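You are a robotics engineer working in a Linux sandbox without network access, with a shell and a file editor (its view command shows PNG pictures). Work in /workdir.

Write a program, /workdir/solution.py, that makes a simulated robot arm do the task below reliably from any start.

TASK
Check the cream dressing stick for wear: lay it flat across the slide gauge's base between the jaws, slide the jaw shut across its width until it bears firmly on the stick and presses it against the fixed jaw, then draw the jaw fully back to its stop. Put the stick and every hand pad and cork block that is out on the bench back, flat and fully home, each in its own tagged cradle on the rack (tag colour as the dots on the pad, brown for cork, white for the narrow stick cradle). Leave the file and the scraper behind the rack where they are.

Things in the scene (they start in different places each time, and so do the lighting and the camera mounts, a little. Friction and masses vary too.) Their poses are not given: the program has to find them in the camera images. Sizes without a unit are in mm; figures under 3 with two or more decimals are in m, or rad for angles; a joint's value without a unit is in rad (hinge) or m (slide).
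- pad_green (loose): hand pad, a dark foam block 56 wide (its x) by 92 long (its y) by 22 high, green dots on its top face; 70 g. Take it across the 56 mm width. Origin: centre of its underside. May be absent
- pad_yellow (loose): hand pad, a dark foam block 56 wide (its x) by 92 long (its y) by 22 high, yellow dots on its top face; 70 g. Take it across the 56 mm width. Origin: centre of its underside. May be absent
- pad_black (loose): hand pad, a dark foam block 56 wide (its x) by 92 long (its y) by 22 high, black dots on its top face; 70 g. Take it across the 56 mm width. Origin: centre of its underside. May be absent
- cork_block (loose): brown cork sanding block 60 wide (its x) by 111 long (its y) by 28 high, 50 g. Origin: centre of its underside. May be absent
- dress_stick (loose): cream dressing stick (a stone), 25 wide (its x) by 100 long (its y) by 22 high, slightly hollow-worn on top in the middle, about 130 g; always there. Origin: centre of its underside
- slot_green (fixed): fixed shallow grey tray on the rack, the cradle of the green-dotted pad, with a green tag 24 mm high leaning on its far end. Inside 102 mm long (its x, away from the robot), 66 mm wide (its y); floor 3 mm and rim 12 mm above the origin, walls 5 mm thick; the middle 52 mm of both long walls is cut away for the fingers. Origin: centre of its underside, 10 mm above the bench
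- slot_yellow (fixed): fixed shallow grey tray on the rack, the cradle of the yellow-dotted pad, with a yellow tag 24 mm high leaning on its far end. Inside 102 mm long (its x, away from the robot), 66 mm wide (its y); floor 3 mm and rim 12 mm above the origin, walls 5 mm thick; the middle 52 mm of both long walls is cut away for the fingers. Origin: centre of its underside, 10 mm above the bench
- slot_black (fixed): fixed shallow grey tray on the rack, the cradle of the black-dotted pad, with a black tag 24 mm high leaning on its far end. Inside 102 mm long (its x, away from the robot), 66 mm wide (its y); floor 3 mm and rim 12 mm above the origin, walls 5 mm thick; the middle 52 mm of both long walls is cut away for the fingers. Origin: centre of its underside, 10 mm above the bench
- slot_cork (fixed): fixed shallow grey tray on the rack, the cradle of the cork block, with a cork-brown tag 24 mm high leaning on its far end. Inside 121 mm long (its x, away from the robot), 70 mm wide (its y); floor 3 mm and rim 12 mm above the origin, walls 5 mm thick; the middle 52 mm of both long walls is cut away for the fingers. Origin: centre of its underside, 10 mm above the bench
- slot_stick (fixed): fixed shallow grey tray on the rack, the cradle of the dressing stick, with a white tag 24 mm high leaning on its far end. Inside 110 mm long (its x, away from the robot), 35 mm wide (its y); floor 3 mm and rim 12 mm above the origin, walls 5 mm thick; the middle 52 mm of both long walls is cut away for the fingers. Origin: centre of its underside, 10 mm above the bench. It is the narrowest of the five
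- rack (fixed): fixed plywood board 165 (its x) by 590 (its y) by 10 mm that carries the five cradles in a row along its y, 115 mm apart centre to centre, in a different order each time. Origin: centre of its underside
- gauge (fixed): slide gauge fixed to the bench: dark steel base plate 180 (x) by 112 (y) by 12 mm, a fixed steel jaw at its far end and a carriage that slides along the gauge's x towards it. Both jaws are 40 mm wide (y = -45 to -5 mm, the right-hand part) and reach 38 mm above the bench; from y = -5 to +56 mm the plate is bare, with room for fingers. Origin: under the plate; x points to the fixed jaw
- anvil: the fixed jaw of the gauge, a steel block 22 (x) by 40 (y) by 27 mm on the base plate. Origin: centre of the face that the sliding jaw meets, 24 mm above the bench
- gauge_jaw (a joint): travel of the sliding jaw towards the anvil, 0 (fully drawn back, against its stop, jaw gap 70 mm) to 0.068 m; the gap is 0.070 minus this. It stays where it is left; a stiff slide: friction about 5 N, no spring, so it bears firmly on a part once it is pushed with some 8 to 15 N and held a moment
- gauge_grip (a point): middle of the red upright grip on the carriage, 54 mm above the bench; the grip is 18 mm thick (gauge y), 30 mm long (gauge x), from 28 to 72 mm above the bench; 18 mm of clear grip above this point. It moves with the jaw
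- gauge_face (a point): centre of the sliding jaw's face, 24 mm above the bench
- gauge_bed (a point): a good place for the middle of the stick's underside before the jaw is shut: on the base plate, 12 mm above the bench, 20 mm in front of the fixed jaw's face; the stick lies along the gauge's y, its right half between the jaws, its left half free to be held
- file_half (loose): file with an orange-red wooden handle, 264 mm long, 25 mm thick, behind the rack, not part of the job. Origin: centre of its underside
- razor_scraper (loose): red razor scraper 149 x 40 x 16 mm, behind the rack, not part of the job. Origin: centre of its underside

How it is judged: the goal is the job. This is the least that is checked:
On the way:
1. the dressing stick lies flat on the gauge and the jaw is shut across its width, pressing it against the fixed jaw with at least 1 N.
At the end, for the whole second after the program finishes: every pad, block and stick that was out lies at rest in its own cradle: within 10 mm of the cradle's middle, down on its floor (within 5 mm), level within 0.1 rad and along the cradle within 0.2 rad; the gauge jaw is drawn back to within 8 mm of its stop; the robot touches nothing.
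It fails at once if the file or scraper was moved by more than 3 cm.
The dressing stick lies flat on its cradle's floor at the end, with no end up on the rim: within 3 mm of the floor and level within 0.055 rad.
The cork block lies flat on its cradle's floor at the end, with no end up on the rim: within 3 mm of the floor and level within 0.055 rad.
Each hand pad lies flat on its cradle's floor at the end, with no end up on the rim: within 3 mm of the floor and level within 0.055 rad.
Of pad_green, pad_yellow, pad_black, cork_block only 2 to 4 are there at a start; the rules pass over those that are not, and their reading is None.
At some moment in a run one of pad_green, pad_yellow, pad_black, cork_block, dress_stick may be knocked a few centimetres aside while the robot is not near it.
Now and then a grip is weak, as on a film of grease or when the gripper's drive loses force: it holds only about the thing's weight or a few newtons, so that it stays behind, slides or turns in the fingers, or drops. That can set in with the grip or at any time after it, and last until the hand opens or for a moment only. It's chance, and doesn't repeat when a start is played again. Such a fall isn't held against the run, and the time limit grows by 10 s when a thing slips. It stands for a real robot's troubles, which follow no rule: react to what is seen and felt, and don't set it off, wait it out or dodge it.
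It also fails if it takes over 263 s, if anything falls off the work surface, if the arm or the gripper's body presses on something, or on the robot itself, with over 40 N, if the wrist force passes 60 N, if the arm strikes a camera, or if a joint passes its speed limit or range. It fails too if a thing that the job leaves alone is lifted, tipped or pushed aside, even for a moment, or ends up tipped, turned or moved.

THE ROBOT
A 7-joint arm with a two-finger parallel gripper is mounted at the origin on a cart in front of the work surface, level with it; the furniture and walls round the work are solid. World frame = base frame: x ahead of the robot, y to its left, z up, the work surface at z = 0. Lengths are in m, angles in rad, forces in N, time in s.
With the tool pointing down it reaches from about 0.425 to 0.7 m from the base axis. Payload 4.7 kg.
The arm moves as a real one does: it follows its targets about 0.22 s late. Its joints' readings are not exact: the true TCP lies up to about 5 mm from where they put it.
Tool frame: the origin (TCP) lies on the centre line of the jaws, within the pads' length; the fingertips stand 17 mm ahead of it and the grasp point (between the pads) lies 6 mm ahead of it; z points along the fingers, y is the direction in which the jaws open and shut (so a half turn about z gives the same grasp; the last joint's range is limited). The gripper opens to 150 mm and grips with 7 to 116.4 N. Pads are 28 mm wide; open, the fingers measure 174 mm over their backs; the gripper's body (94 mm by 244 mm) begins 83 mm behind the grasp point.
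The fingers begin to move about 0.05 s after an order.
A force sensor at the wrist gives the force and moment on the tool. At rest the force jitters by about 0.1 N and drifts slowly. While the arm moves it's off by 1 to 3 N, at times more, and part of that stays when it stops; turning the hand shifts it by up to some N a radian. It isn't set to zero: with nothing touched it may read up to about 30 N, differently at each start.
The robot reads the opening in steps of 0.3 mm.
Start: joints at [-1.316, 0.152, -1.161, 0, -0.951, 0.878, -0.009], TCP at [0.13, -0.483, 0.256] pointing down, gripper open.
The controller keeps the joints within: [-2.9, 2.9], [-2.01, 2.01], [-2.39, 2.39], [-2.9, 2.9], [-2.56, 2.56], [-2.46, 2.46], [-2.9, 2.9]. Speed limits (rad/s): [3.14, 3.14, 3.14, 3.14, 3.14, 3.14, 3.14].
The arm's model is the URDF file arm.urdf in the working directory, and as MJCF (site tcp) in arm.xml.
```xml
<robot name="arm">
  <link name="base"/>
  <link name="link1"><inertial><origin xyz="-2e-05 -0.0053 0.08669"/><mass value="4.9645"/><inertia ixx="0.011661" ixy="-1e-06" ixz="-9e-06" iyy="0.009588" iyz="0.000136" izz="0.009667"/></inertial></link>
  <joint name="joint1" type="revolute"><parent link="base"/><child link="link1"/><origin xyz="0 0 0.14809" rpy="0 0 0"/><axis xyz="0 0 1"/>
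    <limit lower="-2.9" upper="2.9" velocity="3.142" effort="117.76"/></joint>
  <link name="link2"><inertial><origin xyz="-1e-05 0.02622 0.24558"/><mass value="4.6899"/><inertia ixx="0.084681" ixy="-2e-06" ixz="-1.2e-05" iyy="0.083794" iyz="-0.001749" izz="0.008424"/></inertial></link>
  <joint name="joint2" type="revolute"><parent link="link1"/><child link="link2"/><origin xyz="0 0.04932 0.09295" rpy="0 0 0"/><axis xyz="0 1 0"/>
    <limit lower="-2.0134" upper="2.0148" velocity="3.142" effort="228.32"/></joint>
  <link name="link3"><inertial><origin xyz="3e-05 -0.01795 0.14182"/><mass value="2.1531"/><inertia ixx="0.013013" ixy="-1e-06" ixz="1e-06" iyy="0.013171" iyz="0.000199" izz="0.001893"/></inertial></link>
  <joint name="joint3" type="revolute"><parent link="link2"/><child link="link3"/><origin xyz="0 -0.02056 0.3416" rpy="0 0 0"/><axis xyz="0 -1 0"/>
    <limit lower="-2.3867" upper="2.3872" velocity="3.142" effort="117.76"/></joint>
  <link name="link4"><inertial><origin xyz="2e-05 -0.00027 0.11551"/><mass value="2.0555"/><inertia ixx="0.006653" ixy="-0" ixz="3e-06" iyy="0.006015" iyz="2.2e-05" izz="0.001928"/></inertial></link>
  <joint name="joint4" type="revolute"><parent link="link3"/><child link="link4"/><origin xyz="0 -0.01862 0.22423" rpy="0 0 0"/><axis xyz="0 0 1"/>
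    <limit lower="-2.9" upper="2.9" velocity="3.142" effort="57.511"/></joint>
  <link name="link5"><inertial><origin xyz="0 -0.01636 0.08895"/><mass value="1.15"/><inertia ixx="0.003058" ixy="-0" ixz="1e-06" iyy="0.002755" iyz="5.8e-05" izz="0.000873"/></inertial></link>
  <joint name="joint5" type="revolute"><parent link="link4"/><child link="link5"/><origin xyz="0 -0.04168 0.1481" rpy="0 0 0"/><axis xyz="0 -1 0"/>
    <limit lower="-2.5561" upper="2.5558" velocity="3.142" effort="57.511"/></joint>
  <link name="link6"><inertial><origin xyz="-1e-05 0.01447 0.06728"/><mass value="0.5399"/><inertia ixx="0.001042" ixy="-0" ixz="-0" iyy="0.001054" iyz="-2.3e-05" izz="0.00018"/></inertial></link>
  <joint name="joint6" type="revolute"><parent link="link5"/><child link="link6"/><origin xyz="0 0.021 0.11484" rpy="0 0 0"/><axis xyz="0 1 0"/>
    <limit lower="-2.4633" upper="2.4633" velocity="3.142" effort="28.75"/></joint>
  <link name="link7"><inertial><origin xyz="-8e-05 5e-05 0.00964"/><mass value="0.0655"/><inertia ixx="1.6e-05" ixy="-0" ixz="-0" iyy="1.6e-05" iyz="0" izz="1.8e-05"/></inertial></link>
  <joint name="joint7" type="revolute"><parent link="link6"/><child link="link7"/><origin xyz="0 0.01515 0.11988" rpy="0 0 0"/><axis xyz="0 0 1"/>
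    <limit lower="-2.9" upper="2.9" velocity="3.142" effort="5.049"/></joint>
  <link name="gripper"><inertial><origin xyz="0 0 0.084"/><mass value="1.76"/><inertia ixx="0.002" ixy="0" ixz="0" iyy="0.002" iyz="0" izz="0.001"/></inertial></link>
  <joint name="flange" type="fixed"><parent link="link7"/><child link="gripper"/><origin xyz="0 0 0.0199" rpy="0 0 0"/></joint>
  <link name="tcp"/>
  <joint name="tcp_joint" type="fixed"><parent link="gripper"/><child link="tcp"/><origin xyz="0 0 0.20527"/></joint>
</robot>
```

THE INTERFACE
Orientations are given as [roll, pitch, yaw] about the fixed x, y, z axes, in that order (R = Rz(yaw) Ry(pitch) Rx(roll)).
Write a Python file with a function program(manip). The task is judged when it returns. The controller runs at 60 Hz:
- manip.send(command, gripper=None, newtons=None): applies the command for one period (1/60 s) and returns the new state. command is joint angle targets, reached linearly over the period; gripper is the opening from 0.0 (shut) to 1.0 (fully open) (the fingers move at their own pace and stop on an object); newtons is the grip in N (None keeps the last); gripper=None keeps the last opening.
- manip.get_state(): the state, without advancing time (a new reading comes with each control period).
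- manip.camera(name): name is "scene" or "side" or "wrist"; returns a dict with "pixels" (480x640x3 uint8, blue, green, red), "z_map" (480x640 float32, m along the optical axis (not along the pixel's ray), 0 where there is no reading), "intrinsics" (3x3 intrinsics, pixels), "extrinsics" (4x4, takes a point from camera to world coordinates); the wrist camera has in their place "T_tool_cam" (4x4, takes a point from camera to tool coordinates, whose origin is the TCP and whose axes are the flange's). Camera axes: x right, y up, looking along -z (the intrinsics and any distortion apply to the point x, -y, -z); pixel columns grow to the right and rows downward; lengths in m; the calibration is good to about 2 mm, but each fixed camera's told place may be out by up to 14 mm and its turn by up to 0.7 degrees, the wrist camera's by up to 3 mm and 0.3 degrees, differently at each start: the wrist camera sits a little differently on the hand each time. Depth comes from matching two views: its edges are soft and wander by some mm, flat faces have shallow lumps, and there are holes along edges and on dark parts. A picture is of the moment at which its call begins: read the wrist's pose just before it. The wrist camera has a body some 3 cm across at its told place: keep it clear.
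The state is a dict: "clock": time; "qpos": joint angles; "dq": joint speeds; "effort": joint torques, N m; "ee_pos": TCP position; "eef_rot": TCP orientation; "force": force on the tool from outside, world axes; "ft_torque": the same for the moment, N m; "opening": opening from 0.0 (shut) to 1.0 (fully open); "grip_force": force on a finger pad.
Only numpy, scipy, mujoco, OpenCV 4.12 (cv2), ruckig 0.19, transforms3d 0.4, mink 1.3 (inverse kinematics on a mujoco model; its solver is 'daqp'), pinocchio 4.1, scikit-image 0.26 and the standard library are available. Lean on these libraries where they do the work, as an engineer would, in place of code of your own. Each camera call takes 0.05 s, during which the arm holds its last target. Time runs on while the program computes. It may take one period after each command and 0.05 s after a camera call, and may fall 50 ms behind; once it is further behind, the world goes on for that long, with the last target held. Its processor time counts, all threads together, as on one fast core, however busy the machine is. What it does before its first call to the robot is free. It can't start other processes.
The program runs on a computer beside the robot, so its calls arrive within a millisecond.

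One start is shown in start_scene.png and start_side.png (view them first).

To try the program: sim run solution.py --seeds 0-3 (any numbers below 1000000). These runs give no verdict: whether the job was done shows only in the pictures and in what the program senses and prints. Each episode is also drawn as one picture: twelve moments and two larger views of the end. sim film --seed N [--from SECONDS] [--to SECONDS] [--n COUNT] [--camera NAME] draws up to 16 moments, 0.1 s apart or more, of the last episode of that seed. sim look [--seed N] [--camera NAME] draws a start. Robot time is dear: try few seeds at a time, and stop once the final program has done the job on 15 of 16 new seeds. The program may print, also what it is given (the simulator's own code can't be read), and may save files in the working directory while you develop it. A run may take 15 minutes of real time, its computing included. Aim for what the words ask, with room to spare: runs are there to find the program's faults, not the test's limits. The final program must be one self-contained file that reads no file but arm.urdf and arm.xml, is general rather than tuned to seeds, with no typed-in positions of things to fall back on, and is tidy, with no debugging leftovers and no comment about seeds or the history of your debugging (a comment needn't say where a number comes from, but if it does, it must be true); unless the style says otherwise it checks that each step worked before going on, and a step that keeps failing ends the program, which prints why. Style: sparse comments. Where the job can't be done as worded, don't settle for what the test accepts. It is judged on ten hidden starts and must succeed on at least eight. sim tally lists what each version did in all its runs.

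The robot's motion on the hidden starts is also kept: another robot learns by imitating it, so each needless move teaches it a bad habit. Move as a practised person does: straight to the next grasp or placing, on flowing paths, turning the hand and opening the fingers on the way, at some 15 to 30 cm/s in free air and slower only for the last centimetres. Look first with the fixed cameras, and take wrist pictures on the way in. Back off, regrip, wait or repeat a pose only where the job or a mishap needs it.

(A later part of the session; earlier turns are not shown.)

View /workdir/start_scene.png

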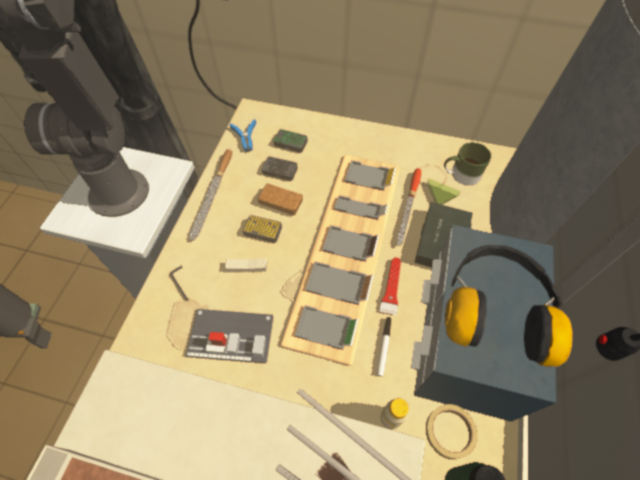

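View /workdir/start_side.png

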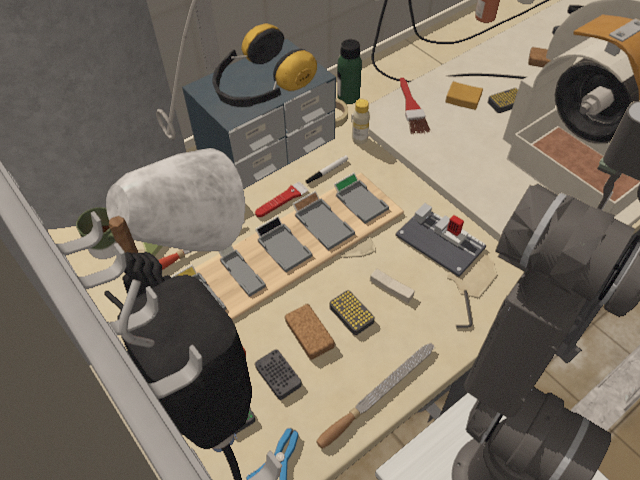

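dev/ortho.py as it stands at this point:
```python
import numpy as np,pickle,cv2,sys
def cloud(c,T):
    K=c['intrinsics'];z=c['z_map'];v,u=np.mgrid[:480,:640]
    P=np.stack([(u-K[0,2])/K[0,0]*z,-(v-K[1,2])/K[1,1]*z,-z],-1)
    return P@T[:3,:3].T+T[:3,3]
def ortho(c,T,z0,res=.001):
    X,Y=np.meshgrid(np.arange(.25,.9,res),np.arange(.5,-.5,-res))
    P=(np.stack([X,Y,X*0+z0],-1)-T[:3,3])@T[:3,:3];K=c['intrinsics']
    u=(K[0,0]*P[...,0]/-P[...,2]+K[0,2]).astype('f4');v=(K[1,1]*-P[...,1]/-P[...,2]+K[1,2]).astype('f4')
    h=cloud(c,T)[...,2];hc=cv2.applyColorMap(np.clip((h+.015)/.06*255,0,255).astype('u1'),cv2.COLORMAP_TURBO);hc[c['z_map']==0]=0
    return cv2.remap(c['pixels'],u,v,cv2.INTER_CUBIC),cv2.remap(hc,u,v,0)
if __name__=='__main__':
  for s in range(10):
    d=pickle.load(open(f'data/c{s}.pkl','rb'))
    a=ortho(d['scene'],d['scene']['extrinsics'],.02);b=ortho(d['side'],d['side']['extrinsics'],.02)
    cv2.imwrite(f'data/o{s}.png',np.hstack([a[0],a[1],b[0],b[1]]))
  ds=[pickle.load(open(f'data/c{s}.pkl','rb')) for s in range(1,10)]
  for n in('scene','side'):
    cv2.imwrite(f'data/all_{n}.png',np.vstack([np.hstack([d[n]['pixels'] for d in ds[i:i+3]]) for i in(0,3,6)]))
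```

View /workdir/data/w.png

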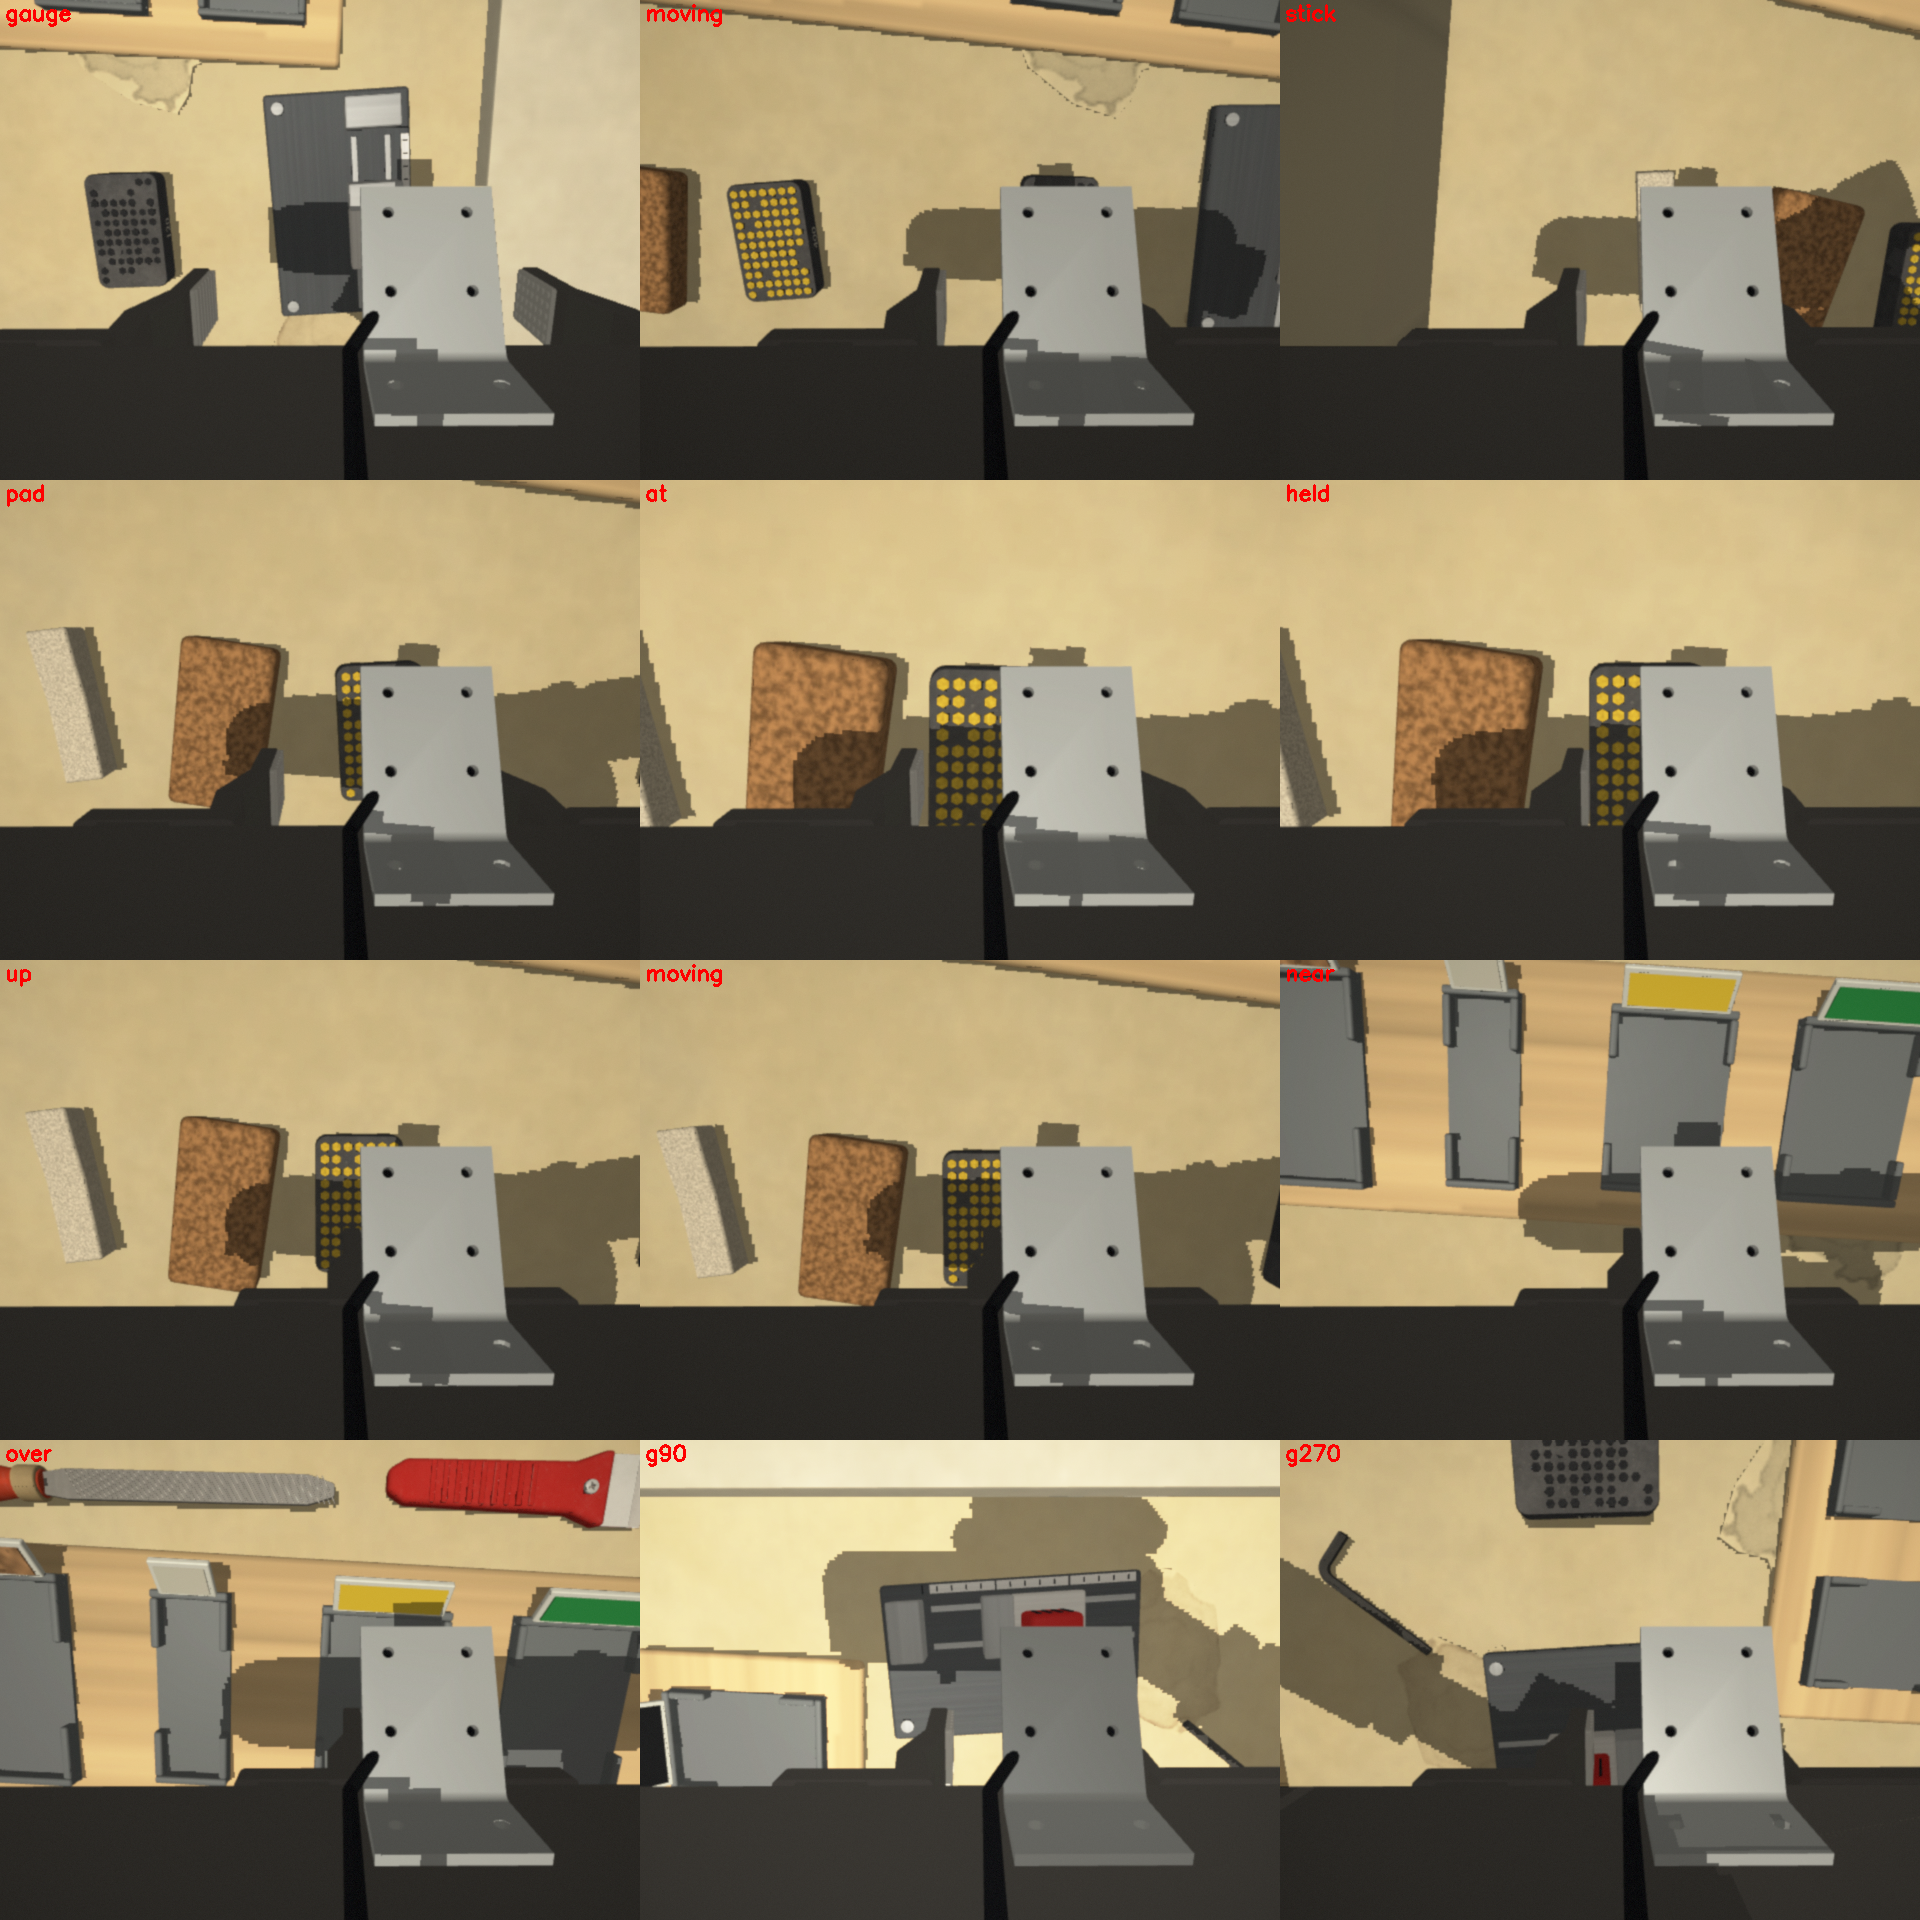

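```bash
cd /workdir; cat > dev/pv2.py <<'E'
import sys; sys.path.insert(0,'dev')
from ortho import *
from transforms3d.euler import euler2mat
log,pics=pickle.load(open('data/probe.pkl','rb'))
np.set_printoptions(precision=1,suppress=True,linewidth=200)
for p,q,s in log[::2]:
  if 15.5<s['clock']<16.4 or 11.4<s['clock']<11.95 or 2.8<s['clock']<3.3:print(f"{s['clock']:.2f}",(s['ee_pos']-p[:3])*1e3,(s['qpos']-q)*1e3,s['force'],round(s['opening']*150,1),round(s['grip_force'],1))
ims=[];O={}
for n,s,c in pics:
    T=np.eye(4);T[:3,:3]=euler2mat(*s['eef_rot']);T[:3,3]=s['ee_pos'];T=T@c['T_tool_cam']
    P=cloud(c,T);h=P[...,2];hc=cv2.applyColorMap(np.clip((h+.01)/.05*255,0,255).astype('u1'),cv2.COLORMAP_TURBO);hc[c['z_map']==0]=0
    Q=P[(abs(h)<.006)];A=np.c_[Q[:,:2]-s['ee_pos'][:2],np.ones(len(Q))];w=np.linalg.lstsq(A,Q[:,2],rcond=None)[0];print(n,w*1e3,(Q[:,2]-A@w).std().round(5))
    if n in('gauge','pad','held','near','over','g90'):ims.append(hc)
    O[n]=(c,T)
cv2.imwrite('data/w.png',np.vstack([np.hstack(ims[i:i+3]) for i in(0,3)]))
def o(n,cx,cy,z):
    c,T=O[n];X,Y=np.meshgrid(cx+np.arange(-500,500)*.00022,cy-np.arange(-330,330)*.00022)
    P=(np.stack([X,Y,X*0+z],-1)-T[:3,3])@T[:3,:3];K=c['intrinsics']
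    return cv2.remap(c['pixels'],(K[0,0]*P[...,0]/-P[...,2]+K[0,2]).astype('f4'),(K[1,1]*-P[...,1]/-P[...,2]+K[1,2]).astype('f4'),cv2.INTER_CUBIC)
cv2.imwrite('data/g.png',np.vstack([np.hstack([o('gauge',.44,-.31,.012),o('gauge',.44,-.31,.038)]),np.hstack([o('g90',.44,-.31,.012),o('g90',.44,-.31,.038)]),np.hstack([o('near',.65,.1,.022),o('near',.65,-.01,.022)])]))
E
python3 dev/pv2.py
```

View /workdir/data/w.png

View /workdir/data/g.png

View /workdir/pics/film_11_0.png

```text
2.83 [ 0.6 -8.   2.2] [-11.7  13.4  19.8   0.    3.1   9.4  -3.2] [  2.6   6.6 -10. ] 126.3 0.0
2.87 [  1.  -12.5   2.6] [-18.3  20.5  28.7   0.    5.1  12.6  -8.2] [ 2.4  6.3 -9.8] 119.2 0.0
2.90 [  1.5 -18.2   3.1] [-26.7  29.2  39.4   0.    7.6  15.8 -15. ] [ 2.8  6.2 -9.8] 111.7 0.0
2.93 [  2.3 -24.9   3.6] [-36.6  38.6  50.6   0.   10.7  18.2 -23.4] [ 3.3  6.3 -9.4] 104.6 0.0
2.97 [  2.6 -32.    3.9] [-47.8  47.1  60.1   0.   14.1  20.1 -32. ] [ 4.5  5.4 -8.9] 97.2 0.0
3.00 [  1.7 -38.7   4. ] [-60.1  54.3  67.8  -0.   17.3  23.2 -40. ] [ 2.9  4.7 -9.4] 89.8 0.0
3.03 [  0.4 -45.4   4. ] [-70.6  60.5  74.   -3.2  19.9  25.5 -46.4] [ 3.3  3.3 -8.6] 82.7 0.0
3.07 [ -1.2 -51.    3.9] [-76.3  65.1  78.2 -10.5  21.3  27.1 -50.5] [ -2.5  -2.5 -10.3] 75.3 0.0
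3.10 [ -0.7 -52.4   3.9] [-82.   68.1  81.1  -7.5  21.6  28.5 -56.4] [ 3.1  6.  -9. ] 68.1 0.0
3.13 [  0.2 -53.    3.9] [-85.3  70.   82.7  -5.5  21.8  29.2 -61.6] [  1.7   4.7 -10.1] 64.1 0.0
3.17 [  1.7 -52.6   3.9] [-88.9  71.2  83.6  -0.5  22.   29.4 -65.8] [  6.9  12.5 -10. ] 61.9 0.0
3.20 [  1.9 -53.7   4. ] [-90.4  71.7  83.7  -2.5  22.1  29.1 -69.6] [  1.6   3.7 -10.3] 61.0 0.0
3.23 [  2.5 -54.1   4.1] [-92.8  71.5  83.3  -1.5  21.9  28.7 -72.7] [  3.8   5.9 -10.3] 60.4 0.0
3.27 [  2.9 -54.5   4.3] [-95.2  70.8  82.4  -1.1  21.7  28.  -75.6] [ 4.8  8.1 -8.7] 60.2 0.0
11.42 [ 1.  -1.  -0.1] [-1.8  0.2 -0.1 -1.1 -0.2 -2.8 -1.9] [  2.7   6.  -10.1] 81.5 0.0
11.45 [ 0.9 -0.9 -0.1] [-1.6  0.2 -0.1 -0.9 -0.2 -2.4 -1.6] [  2.8   6.4 -10.2] 77.8 0.0
11.48 [ 0.7 -0.8 -0.1] [-1.6  0.1 -0.1 -0.7 -0.2 -1.8 -1.4] [  2.7   6.7 -10.1] 72.1 0.2
11.52 [ 0.4 -0.8 -0.1] [-1.6  0.2 -0.1 -0.5 -0.3 -1.3 -1.3] [  2.4   7.  -10. ] 65.6 0.1
11.55 [ 0.4 -0.7 -0.1] [-1.4  0.2 -0.1 -0.4 -0.2 -1.2 -1.1] [ 2.9  7.1 -9.7] 58.7 0.1
11.58 [ 0.4 -0.7 -0.1] [-1.4  0.1 -0.1 -0.4 -0.2 -1.1 -0.9] [ 3.   6.1 -9.4] 56.2 40.0
11.62 [ 0.4 -0.7 -0.1] [-1.4  0.2 -0.  -0.4 -0.2 -1.  -0.8] [ 2.9  6.2 -9.7] 56.2 40.0
11.65 [ 0.4 -0.7 -0.1] [-1.4  0.2 -0.  -0.4 -0.2 -1.  -0.8] [ 3.1  6.6 -9.6] 56.2 40.0
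11.68 [ 0.4 -0.7 -0.1] [-1.4  0.2 -0.  -0.4 -0.2 -1.  -0.6] [ 3.2  6.3 -9.5] 56.2 40.0
11.72 [ 0.4 -0.7 -0.1] [-1.4  0.2 -0.  -0.4 -0.2 -1.  -0.5] [ 3.   6.4 -9.8] 56.2 40.0
11.75 [ 0.4 -0.7 -0.1] [-1.4  0.2 -0.  -0.4 -0.2 -0.9 -0.4] [ 3.2  6.2 -9.7] 56.2 40.0
11.78 [ 0.4 -0.7 -0.1] [-1.4  0.1 -0.  -0.4  0.1 -0.6 -1.9] [ 3.1  6.1 -9.2] 56.2 16.8
11.82 [ 0.4 -0.7 -0.1] [-1.4  0.2 -0.  -0.4  0.2 -0.4 -2.1] [ 3.   6.1 -9.5] 56.2 5.4
11.85 [ 0.4 -0.7 -0.1] [-1.4  0.2 -0.1 -0.4  0.3 -0.4 -2. ] [ 2.8  6.1 -9.6] 56.4 2.2
11.88 [ 0.4 -0.7 -0.1] [-1.4  0.2 -0.1 -0.4  0.4 -0.3 -1.8] [  2.8   6.2 -10. ] 56.4 1.7
11.92 [ 0.4 -0.7 -0.1] [-1.4  0.2 -0.1 -0.4  0.4 -0.3 -1.6] [ 3.1  6.2 -9.9] 56.4 1.6
15.53 [-13.   14.7   1.3] [ 25.4 -45.8 -54.1   0.5 -11.3 -30.2   7.6] [ 4.4  5.9 -9.9] 0.6 0.0
15.57 [-9.6 10.9  1.2] [ 18.6 -35.8 -41.9   0.5  -9.1 -24.9   5.4] [ 4.2  5.8 -9.5] 0.6 0.0
15.60 [-6.8  7.2  1. ] [ 12.  -27.5 -32.1   0.5  -7.2 -20.8   3.8] [ 4.7  5.6 -9.6] 0.6 0.0
15.63 [-4.8  3.4  0.8] [  5.5 -21.  -24.4   0.5  -5.6 -17.    2.6] [ 4.3  6.  -9.8] 0.6 0.0
15.67 [-3.4 -0.2  0.7] [  0.2 -16.  -18.5  -0.8  -4.4 -13.5   2.1] [  4.6   4.3 -10.1] 0.6 0.0
15.70 [-2.5 -3.4  0.5] [ -0.7 -12.1 -14.   -7.1  -3.5 -10.7   2.9] [ 3.4  3.7 -9.9] 0.6 0.0
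15.73 [-1.9 -3.3  0.6] [ -1.5  -9.4 -10.5  -5.8  -2.9  -8.2   2.2] [ 3.7  4.9 -9.4] 0.6 0.0
15.77 [-1.3 -1.2  0.5] [-2.  -7.2 -7.8 -0.1 -2.2 -6.5  1.7] [ 3.5  4.6 -9.5] 0.6 0.0
15.80 [-0.8 -0.3  0.4] [-0.4 -5.4 -5.9 -0.2 -1.7 -5.3  1.4] [  3.2   3.8 -10.2] 0.6 0.0
15.83 [-0.7  1.   0.3] [ 0.9 -4.2 -4.5  1.1 -1.5 -4.1  1.1] [ 3.2 11.1 -9.5] 0.6 0.0
15.87 [-0.5  1.6  0.3] [ 2.5 -3.3 -3.4  0.5 -1.2 -3.2  0.9] [  3.    5.5 -10.1] 0.6 0.0
15.90 [-0.3  2.3  0.3] [ 3.8 -2.6 -2.6  0.3 -1.  -2.6  0.7] [  3.    4.1 -10.1] 0.6 0.0
15.93 [-0.2  3.   0.3] [ 4.8 -2.  -1.9  0.5 -0.8 -2.1  0.6] [ 3.1  6.4 -9.9] 0.6 0.0
15.97 [-0.1  3.6  0.2] [ 5.7 -1.6 -1.5  0.7 -0.6 -1.7  0.5] [ 2.9  7.8 -9.9] 0.6 0.0
16.00 [-0.1  4.1  0.2] [ 6.5 -1.3 -1.1  0.6 -0.5 -1.4  0.4] [ 2.8  6.9 -9.5] 0.6 0.0
16.03 [-0.1  4.4  0.2] [ 7.2 -1.  -0.9  0.5 -0.5 -1.1  0.3] [ 3.1  5.9 -9.6] 0.6 0.0
16.07 [-0.1  4.7  0.1] [ 7.7 -0.8 -0.7  0.5 -0.4 -0.9  0.3] [ 3.   5.7 -9.9] 0.6 0.0
16.10 [-0.   4.9  0.1] [ 8.  -0.7 -0.5  0.6 -0.3 -0.8  0.2] [ 3.1  7.  -9.7] 0.6 0.0
16.13 [-0.   4.6  0.1] [ 7.4 -0.5 -0.4  0.6 -0.3 -0.6  0.2] [  2.9   7.  -10. ] 0.6 0.0
16.22 [0.  2.8 0.1] [ 4.4 -0.3 -0.2  0.5 -0.2 -0.4  0.1] [ 2.9  5.8 -9.8] 0.6 0.0
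16.25 [-0.1  2.2  0.2] [ 3.3 -0.7 -0.4  0.5 -0.3 -0.4  0.1] [ 3.   5.9 -9.8] 0.6 0.0
16.28 [-0.6  1.6  0.6] [ 2.4 -2.1 -1.2  0.5 -1.  -0.3  0.1] [ 2.7  6.2 -9.9] 0.6 0.0
16.32 [-1.6  1.2  1.5] [ 1.6 -5.3 -3.2  0.5 -2.3 -0.4  0.1] [ 2.7  6.4 -9.8] 0.6 0.0
16.35 [-3.3  0.8  2.6] [  1.  -10.7  -7.4   0.5  -4.4  -1.2   0. ] [ 2.6  6.1 -9.6] 0.6 0.0
16.38 [-6.   0.6  3.7] [  0.5 -18.5 -14.7   0.5  -7.1  -3.4  -0. ] [ 2.2  6.  -9.5] 0.6 0.0
gauge [-6.4  2.  -3.3] 0.00186
moving [-3.6  0.2 -3.3] 0.00163
stick [-2.2 -0.2 -2.1] 0.00111
pad [-4.6  0.6 -2.9] 0.00109
padlow [-6.7  1.3 -2.7] 0.00103
at [-7.7  1.3 -2.6] 0.00101
held [-7.5  1.4 -2.6] 0.00102
up [-4.7  0.6 -2.9] 0.00109
moving [-4.8  0.4 -2.8] 0.00121
near [-5.2 -4.2 -2.1] 0.00165
over [-8.2 -0.9 -2.1] 0.0019
g90 [-2.2  6.6 -2.8] 0.00185
g270 [-6.8 -7.1 -2.6] 0.0018
```

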